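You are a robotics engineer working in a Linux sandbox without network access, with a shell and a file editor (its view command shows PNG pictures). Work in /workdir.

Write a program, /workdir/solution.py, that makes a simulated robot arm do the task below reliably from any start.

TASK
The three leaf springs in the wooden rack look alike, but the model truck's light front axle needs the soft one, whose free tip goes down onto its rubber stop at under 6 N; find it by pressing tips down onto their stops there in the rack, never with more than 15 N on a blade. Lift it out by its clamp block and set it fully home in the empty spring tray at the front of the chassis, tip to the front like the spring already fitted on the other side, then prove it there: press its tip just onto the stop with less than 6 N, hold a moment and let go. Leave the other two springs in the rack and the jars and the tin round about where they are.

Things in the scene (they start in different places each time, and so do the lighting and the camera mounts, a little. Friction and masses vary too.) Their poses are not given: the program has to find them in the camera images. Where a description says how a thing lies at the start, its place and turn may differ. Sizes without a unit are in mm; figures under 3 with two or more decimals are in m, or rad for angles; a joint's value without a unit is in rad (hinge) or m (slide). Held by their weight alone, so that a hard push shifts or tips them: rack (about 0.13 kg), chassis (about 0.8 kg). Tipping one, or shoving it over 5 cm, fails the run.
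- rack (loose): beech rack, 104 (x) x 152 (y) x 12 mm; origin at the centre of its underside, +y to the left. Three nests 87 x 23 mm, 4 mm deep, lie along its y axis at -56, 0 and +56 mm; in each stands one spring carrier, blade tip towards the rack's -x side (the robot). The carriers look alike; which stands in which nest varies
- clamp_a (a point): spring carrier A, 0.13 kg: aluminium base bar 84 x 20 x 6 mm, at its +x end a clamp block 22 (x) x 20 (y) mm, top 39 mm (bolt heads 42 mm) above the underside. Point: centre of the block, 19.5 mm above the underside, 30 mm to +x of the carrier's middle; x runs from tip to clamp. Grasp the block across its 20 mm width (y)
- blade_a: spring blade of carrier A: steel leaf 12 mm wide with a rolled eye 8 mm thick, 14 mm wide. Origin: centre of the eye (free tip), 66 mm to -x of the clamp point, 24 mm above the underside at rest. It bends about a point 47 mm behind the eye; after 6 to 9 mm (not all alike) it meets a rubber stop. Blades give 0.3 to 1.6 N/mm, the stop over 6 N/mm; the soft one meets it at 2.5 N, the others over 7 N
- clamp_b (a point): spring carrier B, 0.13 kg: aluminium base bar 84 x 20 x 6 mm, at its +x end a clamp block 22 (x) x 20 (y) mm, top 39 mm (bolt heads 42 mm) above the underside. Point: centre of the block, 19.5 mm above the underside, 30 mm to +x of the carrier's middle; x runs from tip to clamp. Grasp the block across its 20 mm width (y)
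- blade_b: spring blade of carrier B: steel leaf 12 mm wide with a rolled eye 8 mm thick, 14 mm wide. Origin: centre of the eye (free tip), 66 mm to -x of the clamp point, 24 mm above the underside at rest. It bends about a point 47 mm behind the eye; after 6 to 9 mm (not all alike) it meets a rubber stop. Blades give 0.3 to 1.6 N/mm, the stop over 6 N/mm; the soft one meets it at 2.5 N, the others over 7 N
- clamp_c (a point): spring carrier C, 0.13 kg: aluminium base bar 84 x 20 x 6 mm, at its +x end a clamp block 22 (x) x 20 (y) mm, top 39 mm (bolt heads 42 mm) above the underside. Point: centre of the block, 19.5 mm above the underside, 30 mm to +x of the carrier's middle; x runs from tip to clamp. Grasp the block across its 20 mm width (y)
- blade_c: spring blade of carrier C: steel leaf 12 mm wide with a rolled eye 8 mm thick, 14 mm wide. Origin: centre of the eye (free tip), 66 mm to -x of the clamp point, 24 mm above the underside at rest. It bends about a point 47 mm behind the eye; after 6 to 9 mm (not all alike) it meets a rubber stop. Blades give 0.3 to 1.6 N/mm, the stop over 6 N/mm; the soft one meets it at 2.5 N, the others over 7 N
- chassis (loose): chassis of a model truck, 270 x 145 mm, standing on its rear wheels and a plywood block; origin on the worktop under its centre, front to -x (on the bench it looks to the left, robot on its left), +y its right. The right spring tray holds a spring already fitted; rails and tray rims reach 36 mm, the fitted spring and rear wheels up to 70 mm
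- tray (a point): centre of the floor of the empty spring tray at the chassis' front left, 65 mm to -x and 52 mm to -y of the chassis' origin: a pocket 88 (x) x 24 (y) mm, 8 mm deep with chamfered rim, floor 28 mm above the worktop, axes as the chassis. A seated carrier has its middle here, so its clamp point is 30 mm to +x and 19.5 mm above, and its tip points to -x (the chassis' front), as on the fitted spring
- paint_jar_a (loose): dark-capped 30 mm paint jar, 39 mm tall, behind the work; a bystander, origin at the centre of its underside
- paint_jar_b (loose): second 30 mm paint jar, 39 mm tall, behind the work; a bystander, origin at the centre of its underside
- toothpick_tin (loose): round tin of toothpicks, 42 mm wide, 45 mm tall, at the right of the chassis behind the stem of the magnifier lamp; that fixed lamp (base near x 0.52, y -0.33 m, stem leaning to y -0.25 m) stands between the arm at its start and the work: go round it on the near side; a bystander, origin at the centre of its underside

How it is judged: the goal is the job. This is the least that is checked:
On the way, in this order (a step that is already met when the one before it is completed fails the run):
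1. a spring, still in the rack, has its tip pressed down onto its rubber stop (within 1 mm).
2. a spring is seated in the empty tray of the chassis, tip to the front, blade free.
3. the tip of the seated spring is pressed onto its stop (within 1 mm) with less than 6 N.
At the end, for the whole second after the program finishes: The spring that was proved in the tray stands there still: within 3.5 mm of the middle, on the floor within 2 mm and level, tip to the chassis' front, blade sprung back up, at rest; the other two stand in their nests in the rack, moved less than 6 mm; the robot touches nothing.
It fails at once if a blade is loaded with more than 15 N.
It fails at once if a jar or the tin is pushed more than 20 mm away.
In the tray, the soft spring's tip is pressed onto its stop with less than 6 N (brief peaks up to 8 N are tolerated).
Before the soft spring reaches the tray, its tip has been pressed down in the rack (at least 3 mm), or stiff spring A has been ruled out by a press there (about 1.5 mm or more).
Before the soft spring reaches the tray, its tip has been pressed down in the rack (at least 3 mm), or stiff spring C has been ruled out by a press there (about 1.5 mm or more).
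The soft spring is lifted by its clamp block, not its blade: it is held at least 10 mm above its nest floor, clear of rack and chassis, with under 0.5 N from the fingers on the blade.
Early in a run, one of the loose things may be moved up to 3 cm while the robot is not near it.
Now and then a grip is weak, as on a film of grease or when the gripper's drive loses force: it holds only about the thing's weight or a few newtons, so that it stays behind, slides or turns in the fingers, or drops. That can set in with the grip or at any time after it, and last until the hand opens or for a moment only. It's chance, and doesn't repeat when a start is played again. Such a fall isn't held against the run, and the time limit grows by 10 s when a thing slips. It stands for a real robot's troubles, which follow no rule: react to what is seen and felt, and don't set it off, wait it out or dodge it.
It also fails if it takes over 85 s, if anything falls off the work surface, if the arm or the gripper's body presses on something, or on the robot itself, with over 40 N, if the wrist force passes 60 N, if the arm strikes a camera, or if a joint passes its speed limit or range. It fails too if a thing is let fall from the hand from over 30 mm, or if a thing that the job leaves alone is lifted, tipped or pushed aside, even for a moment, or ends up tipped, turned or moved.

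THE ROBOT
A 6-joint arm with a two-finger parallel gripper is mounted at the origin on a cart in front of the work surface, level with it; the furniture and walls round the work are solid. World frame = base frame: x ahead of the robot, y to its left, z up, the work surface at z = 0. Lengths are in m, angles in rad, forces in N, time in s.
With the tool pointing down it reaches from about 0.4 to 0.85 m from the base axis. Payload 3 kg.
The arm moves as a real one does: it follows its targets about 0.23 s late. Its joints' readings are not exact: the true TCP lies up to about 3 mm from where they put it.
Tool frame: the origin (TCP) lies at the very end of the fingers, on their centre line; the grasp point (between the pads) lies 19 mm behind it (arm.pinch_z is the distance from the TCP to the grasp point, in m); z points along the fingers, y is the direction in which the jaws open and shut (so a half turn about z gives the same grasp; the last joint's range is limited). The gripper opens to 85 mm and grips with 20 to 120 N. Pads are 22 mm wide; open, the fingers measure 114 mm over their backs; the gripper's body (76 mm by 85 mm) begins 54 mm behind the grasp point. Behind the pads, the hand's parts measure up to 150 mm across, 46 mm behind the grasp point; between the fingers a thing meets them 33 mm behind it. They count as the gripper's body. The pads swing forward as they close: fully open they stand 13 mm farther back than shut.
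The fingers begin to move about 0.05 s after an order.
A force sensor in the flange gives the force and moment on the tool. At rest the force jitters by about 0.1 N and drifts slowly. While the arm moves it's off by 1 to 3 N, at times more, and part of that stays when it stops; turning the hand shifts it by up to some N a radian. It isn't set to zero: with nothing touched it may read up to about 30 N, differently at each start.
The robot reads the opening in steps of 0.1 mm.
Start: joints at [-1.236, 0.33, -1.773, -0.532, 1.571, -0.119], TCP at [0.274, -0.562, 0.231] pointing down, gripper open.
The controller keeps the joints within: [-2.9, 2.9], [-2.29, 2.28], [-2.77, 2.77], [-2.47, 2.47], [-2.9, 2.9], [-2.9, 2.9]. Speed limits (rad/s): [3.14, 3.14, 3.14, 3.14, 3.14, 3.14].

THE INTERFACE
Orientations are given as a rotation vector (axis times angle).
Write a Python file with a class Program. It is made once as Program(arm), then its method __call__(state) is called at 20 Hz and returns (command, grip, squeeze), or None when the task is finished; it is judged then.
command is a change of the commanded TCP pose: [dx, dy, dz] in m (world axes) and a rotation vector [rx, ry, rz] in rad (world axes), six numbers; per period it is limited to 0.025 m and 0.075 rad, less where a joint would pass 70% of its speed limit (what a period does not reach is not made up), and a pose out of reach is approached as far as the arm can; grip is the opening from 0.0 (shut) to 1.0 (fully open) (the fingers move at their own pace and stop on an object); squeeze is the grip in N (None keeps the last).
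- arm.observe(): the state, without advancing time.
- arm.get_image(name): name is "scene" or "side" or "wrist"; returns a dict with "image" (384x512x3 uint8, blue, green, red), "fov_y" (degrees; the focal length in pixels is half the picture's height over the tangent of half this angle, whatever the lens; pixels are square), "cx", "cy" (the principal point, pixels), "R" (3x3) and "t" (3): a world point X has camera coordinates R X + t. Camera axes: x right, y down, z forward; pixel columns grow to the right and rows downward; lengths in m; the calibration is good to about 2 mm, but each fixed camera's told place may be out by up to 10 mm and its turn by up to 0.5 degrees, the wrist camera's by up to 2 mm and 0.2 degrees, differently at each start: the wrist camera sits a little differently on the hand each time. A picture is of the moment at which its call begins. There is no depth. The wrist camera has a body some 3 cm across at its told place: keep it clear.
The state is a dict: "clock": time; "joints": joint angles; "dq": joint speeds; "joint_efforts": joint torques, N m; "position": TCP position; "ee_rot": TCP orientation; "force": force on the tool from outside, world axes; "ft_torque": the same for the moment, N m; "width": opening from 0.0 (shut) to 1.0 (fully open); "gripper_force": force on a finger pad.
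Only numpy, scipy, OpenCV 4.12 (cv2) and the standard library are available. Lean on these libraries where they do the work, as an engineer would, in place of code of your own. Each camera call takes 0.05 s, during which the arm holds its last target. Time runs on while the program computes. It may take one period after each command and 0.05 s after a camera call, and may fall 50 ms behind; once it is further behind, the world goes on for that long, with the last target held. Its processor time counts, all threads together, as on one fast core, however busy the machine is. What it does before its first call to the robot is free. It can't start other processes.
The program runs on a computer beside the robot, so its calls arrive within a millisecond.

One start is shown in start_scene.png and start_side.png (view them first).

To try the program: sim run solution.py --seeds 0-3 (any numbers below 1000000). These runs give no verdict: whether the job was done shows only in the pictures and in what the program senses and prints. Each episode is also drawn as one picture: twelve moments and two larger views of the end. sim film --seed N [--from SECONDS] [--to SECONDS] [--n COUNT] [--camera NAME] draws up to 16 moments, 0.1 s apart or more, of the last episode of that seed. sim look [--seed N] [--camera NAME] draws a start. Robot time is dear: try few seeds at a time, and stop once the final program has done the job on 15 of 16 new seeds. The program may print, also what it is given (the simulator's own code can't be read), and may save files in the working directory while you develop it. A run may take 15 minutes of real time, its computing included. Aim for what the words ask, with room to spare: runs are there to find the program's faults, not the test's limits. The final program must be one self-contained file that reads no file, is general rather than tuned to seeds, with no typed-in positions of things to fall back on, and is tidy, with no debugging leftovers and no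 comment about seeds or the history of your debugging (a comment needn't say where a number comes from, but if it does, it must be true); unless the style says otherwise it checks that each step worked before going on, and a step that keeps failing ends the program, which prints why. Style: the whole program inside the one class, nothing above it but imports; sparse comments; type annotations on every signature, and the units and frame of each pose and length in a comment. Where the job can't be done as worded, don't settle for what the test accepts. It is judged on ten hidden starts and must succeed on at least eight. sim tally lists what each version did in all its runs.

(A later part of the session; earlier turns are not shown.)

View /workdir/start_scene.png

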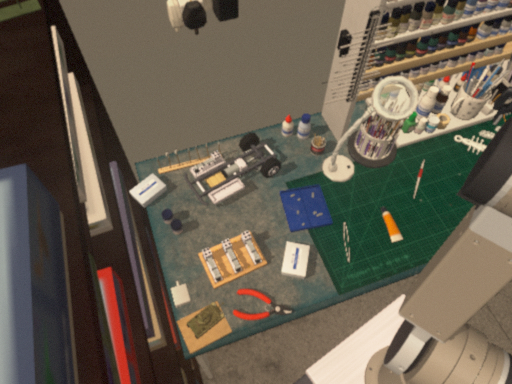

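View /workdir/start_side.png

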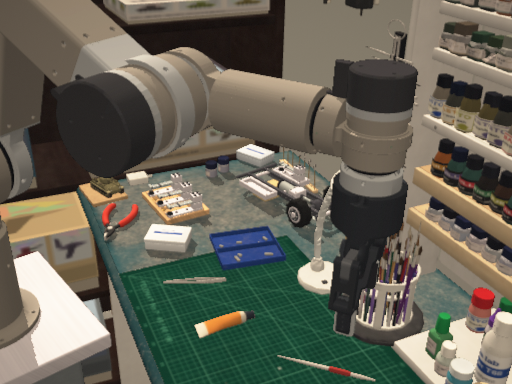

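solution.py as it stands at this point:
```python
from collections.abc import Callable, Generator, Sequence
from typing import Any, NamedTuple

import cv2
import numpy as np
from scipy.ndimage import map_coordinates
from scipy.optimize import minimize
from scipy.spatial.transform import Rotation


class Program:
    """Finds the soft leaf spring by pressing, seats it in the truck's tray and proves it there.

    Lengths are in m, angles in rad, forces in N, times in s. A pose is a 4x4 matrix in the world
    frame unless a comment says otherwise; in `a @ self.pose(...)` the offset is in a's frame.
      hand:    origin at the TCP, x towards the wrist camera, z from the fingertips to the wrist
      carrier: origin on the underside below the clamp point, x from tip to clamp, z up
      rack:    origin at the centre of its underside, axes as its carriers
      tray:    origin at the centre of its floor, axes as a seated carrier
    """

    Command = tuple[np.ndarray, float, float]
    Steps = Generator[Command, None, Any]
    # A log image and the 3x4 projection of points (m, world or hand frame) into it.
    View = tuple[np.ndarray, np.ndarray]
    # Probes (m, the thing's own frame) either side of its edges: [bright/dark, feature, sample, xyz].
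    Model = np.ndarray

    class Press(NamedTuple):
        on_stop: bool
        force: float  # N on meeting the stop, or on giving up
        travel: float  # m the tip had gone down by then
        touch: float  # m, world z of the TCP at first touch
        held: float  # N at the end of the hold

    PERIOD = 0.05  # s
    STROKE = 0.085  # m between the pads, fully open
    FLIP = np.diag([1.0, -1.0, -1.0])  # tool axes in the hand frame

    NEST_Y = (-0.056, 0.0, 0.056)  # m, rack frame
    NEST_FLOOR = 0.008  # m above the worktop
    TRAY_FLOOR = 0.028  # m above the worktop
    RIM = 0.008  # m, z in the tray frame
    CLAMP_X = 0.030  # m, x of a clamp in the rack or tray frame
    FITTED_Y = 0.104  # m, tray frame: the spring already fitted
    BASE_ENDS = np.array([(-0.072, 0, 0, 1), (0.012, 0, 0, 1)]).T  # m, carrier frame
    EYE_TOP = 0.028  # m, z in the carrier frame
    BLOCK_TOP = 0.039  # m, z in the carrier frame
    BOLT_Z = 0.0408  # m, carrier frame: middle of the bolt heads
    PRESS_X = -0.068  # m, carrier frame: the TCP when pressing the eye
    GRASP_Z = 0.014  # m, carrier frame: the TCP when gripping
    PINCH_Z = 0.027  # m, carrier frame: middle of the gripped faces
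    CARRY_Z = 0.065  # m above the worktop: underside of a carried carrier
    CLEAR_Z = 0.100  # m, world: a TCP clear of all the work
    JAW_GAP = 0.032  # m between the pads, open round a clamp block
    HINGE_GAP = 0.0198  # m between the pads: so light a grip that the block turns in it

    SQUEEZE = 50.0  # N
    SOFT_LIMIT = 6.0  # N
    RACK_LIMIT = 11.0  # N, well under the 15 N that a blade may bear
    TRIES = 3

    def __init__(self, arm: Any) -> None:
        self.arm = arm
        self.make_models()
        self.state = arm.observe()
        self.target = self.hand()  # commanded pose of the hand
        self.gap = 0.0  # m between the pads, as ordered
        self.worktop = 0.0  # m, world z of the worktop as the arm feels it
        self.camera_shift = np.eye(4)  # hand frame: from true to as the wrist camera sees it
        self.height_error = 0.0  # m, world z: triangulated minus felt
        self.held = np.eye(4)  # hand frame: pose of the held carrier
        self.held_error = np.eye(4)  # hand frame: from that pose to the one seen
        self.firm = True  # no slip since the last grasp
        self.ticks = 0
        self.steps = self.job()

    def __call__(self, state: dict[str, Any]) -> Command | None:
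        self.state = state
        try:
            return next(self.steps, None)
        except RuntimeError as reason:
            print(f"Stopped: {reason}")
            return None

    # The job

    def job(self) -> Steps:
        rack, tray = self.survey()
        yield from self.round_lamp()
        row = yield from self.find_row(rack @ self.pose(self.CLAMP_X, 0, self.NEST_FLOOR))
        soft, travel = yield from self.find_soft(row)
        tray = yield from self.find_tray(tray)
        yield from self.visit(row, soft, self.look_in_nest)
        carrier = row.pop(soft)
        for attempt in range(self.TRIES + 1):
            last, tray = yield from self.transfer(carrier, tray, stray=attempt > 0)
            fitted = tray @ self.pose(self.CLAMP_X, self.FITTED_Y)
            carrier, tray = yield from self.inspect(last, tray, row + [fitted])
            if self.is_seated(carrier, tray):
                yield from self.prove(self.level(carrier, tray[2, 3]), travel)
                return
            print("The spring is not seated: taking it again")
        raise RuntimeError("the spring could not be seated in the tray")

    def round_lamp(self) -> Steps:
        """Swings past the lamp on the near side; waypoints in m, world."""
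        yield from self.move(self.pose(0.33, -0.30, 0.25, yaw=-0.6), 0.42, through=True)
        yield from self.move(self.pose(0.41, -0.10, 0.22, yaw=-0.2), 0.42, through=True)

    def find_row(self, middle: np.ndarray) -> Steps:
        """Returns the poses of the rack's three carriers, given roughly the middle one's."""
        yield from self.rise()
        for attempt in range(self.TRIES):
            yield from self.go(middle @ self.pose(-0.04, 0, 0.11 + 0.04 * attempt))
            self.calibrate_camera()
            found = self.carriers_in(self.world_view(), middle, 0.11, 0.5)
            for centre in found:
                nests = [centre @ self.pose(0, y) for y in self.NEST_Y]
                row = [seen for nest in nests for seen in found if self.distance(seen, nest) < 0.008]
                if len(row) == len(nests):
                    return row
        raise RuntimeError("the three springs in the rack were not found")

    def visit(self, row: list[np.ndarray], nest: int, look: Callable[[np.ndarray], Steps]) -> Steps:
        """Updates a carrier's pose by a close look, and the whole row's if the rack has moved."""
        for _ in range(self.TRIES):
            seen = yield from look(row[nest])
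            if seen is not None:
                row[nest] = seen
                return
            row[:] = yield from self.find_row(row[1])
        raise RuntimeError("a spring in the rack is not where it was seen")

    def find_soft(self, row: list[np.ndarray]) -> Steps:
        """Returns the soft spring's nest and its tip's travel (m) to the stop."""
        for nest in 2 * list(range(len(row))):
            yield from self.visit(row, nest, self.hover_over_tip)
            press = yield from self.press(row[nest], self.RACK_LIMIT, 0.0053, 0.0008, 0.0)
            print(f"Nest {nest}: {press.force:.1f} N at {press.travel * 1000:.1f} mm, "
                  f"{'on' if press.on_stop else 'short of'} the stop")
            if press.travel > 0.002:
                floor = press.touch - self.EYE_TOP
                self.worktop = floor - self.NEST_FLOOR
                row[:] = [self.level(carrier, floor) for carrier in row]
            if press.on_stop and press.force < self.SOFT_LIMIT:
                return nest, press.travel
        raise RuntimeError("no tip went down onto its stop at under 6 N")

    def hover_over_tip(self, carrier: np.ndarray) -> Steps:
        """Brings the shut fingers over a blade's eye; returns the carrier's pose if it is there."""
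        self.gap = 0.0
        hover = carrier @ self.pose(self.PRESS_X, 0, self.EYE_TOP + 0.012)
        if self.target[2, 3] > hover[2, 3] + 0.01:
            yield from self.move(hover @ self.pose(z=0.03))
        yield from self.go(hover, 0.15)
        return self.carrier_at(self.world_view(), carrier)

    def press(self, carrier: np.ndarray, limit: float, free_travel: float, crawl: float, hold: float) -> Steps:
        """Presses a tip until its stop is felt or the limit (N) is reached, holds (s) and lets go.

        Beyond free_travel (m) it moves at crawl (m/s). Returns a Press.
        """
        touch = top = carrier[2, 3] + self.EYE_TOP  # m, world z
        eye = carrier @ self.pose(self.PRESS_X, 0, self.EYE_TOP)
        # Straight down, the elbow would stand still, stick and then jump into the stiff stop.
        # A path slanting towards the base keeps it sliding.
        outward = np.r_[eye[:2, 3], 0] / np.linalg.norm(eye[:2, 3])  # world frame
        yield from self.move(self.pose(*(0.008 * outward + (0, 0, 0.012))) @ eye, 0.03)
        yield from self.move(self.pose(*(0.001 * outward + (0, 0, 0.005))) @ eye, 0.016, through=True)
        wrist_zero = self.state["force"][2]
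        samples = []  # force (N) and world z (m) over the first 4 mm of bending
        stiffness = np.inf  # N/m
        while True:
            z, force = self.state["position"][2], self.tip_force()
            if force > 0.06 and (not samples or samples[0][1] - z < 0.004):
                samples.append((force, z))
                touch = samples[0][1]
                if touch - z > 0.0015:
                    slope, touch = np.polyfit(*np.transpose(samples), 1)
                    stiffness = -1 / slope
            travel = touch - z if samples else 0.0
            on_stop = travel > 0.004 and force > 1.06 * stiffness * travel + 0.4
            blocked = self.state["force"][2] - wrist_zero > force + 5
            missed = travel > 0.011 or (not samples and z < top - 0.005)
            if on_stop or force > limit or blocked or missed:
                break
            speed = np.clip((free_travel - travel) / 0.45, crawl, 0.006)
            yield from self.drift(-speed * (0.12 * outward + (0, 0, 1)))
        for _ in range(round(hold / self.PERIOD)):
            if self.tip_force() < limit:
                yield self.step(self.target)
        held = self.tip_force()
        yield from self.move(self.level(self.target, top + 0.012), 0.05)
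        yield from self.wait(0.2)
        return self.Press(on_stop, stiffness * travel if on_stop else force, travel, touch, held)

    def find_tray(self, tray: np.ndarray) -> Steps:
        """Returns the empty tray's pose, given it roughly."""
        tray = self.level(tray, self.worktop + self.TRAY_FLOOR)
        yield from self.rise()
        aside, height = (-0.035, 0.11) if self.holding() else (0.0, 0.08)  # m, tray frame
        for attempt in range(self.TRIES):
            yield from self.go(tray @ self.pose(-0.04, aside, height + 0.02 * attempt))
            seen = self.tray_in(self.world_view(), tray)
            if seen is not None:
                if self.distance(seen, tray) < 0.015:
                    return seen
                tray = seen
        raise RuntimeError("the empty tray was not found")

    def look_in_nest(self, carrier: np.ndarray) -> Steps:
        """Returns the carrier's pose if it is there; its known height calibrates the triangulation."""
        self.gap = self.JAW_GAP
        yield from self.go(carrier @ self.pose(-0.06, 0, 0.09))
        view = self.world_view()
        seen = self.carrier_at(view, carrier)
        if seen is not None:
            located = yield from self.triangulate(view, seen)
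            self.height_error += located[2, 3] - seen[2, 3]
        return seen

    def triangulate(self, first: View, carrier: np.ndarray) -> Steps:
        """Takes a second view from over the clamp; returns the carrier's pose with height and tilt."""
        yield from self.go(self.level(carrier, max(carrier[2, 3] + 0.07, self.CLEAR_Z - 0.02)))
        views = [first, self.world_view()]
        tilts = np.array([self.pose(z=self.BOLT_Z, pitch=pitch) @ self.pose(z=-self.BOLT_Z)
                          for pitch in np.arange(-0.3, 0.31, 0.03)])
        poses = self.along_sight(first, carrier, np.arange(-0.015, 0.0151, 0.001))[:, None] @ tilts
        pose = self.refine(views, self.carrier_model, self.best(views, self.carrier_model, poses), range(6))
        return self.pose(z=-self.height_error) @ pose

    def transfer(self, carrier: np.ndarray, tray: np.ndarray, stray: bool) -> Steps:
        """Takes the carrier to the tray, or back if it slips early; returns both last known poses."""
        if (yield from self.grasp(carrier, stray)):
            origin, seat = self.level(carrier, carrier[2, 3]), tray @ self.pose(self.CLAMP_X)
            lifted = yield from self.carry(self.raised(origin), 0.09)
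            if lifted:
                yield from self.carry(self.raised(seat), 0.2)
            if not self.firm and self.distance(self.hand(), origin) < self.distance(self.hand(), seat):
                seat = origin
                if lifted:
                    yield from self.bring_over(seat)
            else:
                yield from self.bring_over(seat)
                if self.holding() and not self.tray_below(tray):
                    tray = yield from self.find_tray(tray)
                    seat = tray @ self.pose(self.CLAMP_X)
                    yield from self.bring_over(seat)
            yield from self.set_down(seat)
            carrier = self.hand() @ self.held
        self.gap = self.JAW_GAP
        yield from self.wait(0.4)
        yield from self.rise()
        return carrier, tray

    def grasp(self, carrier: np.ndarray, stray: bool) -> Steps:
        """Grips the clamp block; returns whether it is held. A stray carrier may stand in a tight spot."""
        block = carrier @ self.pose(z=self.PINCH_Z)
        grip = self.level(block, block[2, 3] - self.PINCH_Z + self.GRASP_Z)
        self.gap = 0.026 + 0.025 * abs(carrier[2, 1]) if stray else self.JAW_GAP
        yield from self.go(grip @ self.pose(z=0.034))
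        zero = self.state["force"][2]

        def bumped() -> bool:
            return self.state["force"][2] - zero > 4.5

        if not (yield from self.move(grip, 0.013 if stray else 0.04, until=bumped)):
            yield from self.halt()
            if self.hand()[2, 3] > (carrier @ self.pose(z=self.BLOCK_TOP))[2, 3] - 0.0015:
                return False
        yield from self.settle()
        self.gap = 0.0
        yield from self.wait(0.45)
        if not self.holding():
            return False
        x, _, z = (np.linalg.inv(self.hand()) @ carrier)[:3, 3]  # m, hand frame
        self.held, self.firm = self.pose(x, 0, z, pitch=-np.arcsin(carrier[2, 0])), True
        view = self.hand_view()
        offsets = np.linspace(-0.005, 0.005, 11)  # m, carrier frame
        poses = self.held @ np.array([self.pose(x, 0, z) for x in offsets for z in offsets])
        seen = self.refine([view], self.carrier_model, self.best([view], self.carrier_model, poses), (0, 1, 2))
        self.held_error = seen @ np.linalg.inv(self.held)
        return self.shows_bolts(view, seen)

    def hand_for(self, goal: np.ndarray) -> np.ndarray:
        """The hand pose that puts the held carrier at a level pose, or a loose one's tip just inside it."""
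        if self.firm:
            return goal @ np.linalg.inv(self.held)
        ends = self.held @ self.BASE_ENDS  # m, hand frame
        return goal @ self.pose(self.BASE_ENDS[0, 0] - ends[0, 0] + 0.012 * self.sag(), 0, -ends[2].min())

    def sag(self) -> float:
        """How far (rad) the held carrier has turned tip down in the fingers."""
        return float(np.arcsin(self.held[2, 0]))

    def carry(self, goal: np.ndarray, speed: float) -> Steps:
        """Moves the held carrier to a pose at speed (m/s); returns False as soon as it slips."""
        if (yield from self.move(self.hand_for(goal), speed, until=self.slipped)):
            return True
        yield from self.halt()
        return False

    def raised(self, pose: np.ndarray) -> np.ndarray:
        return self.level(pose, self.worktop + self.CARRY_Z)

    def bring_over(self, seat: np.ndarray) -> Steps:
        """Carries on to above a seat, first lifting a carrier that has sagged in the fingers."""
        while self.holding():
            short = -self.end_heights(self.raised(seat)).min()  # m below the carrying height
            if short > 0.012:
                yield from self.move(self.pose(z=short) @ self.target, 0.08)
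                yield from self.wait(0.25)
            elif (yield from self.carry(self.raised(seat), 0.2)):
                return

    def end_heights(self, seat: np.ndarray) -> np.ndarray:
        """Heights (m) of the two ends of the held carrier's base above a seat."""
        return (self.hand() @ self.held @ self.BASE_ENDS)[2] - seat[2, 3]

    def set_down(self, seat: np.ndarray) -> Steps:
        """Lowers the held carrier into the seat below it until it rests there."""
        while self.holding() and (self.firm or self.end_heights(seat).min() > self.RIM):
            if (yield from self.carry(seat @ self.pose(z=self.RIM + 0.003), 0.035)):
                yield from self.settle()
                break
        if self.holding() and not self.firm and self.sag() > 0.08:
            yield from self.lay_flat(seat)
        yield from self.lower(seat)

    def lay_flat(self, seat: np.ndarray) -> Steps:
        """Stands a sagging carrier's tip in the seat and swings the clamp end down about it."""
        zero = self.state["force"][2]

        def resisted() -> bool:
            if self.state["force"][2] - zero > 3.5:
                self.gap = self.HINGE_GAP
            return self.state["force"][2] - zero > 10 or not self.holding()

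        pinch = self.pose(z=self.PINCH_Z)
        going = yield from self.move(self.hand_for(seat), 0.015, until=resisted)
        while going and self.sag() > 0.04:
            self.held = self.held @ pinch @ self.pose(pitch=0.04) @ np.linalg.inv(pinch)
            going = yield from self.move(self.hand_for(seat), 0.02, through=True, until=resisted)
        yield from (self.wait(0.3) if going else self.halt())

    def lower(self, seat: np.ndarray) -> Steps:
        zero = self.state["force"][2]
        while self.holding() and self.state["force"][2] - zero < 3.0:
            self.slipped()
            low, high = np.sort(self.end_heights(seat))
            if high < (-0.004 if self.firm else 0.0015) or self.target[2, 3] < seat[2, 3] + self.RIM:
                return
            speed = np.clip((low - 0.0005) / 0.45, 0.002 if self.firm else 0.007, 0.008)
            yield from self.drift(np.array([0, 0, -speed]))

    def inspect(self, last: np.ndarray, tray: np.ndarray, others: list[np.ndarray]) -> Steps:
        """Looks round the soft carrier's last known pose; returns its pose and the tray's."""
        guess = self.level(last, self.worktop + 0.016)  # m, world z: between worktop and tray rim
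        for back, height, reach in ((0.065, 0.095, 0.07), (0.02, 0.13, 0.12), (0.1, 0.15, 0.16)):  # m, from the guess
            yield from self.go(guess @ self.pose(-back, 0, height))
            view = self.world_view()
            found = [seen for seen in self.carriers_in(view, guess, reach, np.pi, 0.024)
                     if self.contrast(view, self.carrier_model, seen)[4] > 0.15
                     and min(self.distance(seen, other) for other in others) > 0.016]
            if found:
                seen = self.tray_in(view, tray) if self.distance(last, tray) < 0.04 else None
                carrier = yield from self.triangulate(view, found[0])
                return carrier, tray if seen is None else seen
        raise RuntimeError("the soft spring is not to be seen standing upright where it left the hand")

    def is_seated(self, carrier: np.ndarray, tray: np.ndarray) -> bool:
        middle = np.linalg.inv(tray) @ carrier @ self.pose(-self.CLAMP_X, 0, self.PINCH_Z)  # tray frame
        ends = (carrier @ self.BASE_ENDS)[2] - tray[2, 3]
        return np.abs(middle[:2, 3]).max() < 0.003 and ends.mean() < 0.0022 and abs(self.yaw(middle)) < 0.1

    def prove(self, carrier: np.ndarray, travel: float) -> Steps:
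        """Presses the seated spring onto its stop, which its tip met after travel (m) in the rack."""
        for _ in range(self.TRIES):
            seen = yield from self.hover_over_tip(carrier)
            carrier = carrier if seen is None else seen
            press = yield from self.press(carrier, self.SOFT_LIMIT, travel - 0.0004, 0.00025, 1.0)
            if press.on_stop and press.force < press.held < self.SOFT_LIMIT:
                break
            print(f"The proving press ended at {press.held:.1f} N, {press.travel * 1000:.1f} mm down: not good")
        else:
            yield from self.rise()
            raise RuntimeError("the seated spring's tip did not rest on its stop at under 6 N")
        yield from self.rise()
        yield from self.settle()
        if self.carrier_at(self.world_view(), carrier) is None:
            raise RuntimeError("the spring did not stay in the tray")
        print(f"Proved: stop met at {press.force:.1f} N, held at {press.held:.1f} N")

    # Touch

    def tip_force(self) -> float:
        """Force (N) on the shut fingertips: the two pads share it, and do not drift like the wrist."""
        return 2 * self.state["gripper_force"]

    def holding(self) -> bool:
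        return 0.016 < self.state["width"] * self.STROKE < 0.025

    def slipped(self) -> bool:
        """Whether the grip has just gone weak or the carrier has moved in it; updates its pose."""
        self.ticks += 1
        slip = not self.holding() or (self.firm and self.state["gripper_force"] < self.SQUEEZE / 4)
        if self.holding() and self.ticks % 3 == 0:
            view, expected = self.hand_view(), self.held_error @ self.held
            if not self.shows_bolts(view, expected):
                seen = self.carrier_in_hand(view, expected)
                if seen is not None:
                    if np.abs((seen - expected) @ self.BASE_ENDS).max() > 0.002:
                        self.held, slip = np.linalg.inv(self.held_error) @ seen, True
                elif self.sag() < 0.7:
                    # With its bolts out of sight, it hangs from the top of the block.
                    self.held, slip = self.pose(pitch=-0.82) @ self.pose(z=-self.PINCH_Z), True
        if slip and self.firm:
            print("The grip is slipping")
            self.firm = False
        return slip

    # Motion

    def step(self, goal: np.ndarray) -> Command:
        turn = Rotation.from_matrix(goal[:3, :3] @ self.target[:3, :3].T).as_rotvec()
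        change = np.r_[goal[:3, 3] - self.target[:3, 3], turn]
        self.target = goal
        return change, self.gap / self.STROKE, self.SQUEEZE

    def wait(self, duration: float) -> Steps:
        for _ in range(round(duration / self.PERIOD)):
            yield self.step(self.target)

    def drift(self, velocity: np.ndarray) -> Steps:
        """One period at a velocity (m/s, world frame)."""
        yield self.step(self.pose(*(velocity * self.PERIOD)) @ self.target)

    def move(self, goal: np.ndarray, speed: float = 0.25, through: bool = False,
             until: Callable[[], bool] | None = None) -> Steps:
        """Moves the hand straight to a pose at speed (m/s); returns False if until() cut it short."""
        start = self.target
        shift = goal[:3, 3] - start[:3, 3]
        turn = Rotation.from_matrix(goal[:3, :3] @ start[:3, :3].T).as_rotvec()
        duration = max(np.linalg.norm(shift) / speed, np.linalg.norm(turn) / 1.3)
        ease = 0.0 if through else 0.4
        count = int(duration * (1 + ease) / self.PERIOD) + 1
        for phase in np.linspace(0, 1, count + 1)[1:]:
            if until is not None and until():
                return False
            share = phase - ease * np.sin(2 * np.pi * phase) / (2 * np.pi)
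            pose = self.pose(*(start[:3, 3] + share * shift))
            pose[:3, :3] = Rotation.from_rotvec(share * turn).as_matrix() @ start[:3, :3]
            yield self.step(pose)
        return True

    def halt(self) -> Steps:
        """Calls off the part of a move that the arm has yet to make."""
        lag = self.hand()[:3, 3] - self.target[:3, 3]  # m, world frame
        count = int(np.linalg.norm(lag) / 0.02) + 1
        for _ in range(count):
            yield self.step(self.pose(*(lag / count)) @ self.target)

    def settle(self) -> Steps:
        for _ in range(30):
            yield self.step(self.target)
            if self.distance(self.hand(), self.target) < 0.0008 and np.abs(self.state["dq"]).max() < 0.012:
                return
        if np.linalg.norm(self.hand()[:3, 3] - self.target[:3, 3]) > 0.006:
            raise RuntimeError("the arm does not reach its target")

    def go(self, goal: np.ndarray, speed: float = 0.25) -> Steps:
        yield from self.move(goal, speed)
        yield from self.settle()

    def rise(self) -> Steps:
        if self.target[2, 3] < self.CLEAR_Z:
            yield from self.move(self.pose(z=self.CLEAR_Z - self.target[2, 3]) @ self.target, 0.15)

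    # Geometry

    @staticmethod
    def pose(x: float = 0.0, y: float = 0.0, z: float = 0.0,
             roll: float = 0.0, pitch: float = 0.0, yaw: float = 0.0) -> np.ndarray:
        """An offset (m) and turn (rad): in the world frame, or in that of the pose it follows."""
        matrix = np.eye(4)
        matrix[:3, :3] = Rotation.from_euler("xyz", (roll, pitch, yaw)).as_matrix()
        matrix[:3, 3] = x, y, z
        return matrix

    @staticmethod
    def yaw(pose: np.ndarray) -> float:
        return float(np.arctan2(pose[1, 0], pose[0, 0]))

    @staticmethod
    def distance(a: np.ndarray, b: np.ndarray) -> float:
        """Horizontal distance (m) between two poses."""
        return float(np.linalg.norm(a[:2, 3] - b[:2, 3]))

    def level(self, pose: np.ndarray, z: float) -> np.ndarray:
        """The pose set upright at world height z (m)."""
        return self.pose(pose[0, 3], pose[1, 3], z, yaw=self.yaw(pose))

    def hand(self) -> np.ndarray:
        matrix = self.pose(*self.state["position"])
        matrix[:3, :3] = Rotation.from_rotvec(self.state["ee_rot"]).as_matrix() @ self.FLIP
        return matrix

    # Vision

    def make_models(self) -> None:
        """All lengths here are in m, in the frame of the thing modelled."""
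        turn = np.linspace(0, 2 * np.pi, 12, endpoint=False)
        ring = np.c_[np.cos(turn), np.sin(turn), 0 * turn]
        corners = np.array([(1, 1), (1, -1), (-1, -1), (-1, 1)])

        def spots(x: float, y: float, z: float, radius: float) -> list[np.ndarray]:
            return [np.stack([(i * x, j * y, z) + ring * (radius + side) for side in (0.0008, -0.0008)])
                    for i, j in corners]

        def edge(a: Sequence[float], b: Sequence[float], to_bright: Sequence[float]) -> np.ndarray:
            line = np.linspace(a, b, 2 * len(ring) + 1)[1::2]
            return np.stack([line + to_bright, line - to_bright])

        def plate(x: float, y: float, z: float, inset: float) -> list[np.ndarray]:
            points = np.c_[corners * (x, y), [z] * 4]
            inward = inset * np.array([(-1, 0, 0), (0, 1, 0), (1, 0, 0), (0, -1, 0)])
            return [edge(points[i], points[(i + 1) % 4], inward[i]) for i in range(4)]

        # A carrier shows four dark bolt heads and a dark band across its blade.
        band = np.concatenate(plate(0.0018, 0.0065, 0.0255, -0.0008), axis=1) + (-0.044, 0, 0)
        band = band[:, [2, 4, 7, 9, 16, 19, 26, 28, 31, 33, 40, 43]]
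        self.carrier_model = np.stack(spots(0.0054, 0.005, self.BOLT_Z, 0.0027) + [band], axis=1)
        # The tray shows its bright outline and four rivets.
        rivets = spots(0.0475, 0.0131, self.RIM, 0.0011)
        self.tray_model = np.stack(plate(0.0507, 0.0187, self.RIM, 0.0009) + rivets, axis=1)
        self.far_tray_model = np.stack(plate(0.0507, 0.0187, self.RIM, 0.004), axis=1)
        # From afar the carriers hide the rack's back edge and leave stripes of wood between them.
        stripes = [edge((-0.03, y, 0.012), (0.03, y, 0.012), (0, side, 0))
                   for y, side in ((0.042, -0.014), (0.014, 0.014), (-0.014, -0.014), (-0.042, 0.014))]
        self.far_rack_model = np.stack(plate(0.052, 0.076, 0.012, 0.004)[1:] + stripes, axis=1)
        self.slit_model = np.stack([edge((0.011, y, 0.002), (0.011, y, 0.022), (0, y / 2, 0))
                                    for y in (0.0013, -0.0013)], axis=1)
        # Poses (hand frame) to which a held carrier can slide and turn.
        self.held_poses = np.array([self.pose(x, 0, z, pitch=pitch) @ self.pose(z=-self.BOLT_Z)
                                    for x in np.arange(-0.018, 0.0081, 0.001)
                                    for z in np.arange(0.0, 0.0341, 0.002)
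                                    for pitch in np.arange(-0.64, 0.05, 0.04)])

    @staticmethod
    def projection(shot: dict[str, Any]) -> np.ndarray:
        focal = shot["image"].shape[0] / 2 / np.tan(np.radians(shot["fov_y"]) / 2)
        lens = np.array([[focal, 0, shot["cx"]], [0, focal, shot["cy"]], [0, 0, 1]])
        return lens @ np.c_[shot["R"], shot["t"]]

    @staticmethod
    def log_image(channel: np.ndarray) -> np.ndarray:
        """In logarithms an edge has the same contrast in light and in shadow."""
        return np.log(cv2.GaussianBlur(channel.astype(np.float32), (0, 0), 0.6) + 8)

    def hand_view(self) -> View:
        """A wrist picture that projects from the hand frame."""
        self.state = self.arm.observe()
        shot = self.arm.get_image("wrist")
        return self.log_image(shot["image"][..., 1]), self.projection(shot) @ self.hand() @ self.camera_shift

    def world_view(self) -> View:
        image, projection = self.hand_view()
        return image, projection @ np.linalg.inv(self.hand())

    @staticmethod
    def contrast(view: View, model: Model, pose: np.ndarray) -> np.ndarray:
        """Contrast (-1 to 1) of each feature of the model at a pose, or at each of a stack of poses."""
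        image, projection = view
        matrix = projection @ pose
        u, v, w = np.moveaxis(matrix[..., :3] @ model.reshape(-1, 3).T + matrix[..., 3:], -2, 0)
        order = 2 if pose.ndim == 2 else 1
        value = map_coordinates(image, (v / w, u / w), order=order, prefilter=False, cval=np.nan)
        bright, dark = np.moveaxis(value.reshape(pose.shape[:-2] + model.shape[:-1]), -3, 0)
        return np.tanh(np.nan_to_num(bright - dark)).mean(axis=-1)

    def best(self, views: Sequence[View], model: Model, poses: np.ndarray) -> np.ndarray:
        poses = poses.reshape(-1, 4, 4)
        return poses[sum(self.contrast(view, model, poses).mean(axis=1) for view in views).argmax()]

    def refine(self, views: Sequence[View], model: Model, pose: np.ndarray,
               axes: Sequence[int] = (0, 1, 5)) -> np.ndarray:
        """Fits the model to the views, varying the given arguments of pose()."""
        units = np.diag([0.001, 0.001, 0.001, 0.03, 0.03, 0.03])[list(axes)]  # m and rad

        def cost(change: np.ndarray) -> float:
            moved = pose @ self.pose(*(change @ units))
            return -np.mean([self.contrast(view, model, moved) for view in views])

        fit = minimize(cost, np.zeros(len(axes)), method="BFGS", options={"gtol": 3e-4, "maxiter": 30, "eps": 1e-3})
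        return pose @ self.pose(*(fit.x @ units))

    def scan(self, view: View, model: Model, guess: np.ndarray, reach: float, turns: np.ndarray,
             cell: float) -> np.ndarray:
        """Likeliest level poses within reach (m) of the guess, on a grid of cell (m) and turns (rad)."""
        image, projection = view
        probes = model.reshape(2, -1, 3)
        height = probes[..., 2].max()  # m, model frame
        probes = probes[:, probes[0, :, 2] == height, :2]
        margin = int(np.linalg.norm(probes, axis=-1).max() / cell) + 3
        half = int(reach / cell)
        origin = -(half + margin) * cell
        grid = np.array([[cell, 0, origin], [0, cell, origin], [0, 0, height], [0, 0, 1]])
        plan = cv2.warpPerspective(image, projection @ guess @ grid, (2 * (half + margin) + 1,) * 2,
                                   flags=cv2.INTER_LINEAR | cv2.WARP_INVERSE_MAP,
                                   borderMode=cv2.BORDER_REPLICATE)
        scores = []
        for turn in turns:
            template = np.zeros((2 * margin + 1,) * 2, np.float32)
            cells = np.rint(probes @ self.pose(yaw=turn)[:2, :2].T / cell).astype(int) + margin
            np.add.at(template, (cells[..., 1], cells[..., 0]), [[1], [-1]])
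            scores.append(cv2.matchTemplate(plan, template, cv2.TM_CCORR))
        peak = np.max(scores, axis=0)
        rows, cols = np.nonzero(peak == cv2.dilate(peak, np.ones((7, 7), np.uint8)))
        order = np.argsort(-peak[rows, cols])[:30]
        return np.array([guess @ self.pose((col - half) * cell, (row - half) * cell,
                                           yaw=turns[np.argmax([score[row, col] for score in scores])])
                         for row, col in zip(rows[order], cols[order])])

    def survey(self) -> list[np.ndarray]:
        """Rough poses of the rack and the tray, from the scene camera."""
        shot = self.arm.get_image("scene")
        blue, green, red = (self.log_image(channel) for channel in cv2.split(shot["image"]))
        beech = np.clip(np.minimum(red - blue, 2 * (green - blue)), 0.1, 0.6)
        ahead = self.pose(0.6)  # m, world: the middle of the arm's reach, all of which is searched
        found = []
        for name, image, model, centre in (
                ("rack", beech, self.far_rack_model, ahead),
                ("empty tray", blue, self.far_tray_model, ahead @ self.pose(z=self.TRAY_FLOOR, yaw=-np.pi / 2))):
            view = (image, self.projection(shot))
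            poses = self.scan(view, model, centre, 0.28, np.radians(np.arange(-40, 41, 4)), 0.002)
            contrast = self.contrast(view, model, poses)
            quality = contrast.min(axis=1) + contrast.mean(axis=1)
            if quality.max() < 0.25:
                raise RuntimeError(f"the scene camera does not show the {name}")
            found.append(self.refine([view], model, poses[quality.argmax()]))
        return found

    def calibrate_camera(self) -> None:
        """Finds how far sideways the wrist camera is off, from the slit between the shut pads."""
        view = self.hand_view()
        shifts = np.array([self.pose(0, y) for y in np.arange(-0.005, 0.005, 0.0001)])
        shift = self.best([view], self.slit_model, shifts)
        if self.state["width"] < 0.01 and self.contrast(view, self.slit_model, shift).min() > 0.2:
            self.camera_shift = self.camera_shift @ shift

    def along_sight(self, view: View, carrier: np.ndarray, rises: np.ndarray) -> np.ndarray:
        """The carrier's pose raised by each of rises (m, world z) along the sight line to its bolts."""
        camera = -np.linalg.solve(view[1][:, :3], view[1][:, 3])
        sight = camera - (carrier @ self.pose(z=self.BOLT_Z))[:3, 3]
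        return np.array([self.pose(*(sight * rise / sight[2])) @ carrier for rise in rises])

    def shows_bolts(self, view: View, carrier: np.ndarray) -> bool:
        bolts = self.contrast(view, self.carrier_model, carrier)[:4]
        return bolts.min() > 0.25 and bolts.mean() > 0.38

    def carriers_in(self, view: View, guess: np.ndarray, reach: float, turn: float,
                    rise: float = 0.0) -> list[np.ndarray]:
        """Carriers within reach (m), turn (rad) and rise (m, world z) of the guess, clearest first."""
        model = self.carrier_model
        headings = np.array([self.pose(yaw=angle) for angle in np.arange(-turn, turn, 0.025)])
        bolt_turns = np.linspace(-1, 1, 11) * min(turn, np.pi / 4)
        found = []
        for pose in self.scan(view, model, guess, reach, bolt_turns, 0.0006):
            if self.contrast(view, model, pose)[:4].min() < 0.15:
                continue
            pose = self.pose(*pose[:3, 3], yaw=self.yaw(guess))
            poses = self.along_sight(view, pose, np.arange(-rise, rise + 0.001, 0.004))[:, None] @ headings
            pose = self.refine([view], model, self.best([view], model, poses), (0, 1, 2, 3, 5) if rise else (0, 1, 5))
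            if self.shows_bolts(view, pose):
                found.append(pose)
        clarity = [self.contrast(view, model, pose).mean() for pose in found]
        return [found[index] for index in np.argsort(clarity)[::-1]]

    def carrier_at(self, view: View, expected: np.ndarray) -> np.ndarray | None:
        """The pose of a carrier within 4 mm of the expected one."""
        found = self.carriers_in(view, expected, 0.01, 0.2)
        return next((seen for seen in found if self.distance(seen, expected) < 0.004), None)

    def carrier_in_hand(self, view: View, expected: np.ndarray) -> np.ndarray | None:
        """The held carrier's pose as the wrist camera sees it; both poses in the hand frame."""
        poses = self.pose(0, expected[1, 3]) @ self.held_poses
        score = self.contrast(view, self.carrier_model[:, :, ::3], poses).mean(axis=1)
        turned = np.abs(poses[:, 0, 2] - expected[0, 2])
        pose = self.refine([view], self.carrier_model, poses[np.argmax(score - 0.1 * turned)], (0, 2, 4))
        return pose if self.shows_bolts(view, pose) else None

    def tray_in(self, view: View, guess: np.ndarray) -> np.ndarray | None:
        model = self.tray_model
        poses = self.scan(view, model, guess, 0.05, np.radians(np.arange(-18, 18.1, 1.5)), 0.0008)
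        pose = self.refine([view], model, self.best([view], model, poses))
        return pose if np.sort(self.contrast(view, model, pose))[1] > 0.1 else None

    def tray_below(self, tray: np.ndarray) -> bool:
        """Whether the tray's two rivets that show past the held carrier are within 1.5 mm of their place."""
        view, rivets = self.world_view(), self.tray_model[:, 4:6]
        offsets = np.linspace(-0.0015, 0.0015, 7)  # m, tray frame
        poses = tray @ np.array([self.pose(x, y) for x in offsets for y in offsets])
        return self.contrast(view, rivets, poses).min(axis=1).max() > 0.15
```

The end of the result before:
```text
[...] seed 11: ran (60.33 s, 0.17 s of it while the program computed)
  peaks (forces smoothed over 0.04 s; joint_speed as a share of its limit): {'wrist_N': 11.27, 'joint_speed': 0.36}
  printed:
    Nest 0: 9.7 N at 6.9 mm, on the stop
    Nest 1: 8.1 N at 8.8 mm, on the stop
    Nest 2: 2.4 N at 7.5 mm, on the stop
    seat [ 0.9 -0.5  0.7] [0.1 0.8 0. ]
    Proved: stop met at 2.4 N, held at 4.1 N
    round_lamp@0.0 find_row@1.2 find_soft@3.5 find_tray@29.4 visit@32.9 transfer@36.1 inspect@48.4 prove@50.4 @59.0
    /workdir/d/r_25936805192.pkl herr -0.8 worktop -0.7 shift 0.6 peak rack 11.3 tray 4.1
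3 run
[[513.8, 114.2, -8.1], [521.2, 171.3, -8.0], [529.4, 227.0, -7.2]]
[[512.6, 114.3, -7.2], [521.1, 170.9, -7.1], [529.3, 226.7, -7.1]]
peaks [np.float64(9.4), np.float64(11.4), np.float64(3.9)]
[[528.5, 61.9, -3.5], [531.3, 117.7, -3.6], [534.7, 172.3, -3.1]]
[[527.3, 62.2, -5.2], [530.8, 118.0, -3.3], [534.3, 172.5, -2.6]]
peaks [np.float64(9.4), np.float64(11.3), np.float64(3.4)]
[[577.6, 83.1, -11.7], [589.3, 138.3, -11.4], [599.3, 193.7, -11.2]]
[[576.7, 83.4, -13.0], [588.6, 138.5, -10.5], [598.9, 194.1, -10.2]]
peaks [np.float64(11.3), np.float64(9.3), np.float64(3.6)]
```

```bash
cd /workdir; sed -i 's/on_stop = travel > 0.004 and/on_stop = travel > 0.005 and/; s/if press.on_stop and press.force < self.SOFT_LIMIT:/if press.on_stop and press.force < 0.75 * self.SOFT_LIMIT:/' solution.py; sim run solution.py --seeds 1000-1007
```

```text
seed 1000: ran (50.65 s, 0.25 s of it while the program computed)
  peaks (forces smoothed over 0.04 s; joint_speed as a share of its limit): {'wrist_N': 11.27, 'joint_speed': 0.37}
  printed:
    Nest 0: 9.7 N at 6.9 mm, on the stop
    Nest 1: 2.5 N at 7.5 mm, on the stop
    Proved: stop met at 2.4 N, held at 3.9 N
seed 1001: ran (51.13 s, 0.28 s of it while the program computed)
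  peaks (forces smoothed over 0.04 s; joint_speed as a share of its limit): {'wrist_N': 11.41, 'joint_speed': 0.39}
  printed:
    Nest 0: 9.8 N at 6.9 mm, on the stop
    Nest 1: 2.4 N at 7.5 mm, on the stop
    Proved: stop met at 2.4 N, held at 3.9 N
seed 1002: ran (62.53 s, 0.07 s of it while the program computed)
  peaks (forces smoothed over 0.04 s; joint_speed as a share of its limit): {'wrist_N': 11.5, 'joint_speed': 0.32}
  printed:
    Nest 0: 8.0 N at 8.8 mm, on the stop
    Nest 1: 9.7 N at 6.9 mm, on the stop
    Nest 2: 2.4 N at 7.5 mm, on the stop
    Proved: stop met at 2.4 N, held at 3.9 N
seed 1003: ran (43.81 s, 0.36 s of it while the program computed)
  peaks (forces smoothed over 0.04 s; joint_speed as a share of its limit): {'wrist_N': 4.04, 'joint_speed': 0.41}
  printed:
    Nest 0: 2.4 N at 7.5 mm, on the stop
    Proved: stop met at 2.4 N, held at 3.9 N
seed 1004: ran (43.54 s, 0.09 s of it while the program computed)
  peaks (forces smoothed over 0.04 s; joint_speed as a share of its limit): {'wrist_N': 3.94, 'joint_speed': 0.43}
  printed:
    Nest 0: 2.4 N at 7.5 mm, on the stop
    Proved: stop met at 2.4 N, held at 3.7 N
seed 1005: ran (51.44 s, 0.24 s of it while the program computed)
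  peaks (forces smoothed over 0.04 s; joint_speed as a share of its limit): {'wrist_N': 11.29, 'joint_speed': 0.36}
  printed:
    Nest 0: 9.7 N at 6.9 mm, on the stop
    Nest 1: 2.4 N at 7.5 mm, on the stop
    Proved: stop met at 2.4 N, held at 3.9 N
seed 1006: ran (59.61 s, 0.11 s of it while the program computed)
  peaks (forces smoothed over 0.04 s; joint_speed as a share of its limit): {'wrist_N': 11.25, 'joint_speed': 0.37}
  printed:
    Nest 0: 8.0 N at 8.8 mm, on the stop
    Nest 1: 9.8 N at 6.9 mm, on the stop
    Nest 2: 2.5 N at 7.5 mm, on the stop
    Proved: stop met at 2.4 N, held at 3.9 N
seed 1007: ran (43.03 s, 0.28 s of it while the program computed)
  peaks (forces smoothed over 0.04 s; joint_speed as a share of its limit): {'wrist_N': 4.27, 'joint_speed': 0.39}
  printed:
    Nest 0: 2.4 N at 7.5 mm, on the stop
    Proved: stop met at 2.4 N, held at 4.1 N
seed 1000 drawn, picture: /workdir/pics/film_51_1000.png
seed 1001 drawn, picture: /workdir/pics/film_51_1001.png
seed 1002 drawn, picture: /workdir/pics/film_51_1002.png
seed 1003 drawn, picture: /workdir/pics/film_51_1003.png
seed 1004 drawn, picture: /workdir/pics/film_51_1004.png
seed 1005 drawn, picture: /workdir/pics/film_51_1005.png
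seed 1006 drawn, picture: /workdir/pics/film_51_1006.png
seed 1007 drawn, picture: /workdir/pics/film_51_1007.png
8 run
```

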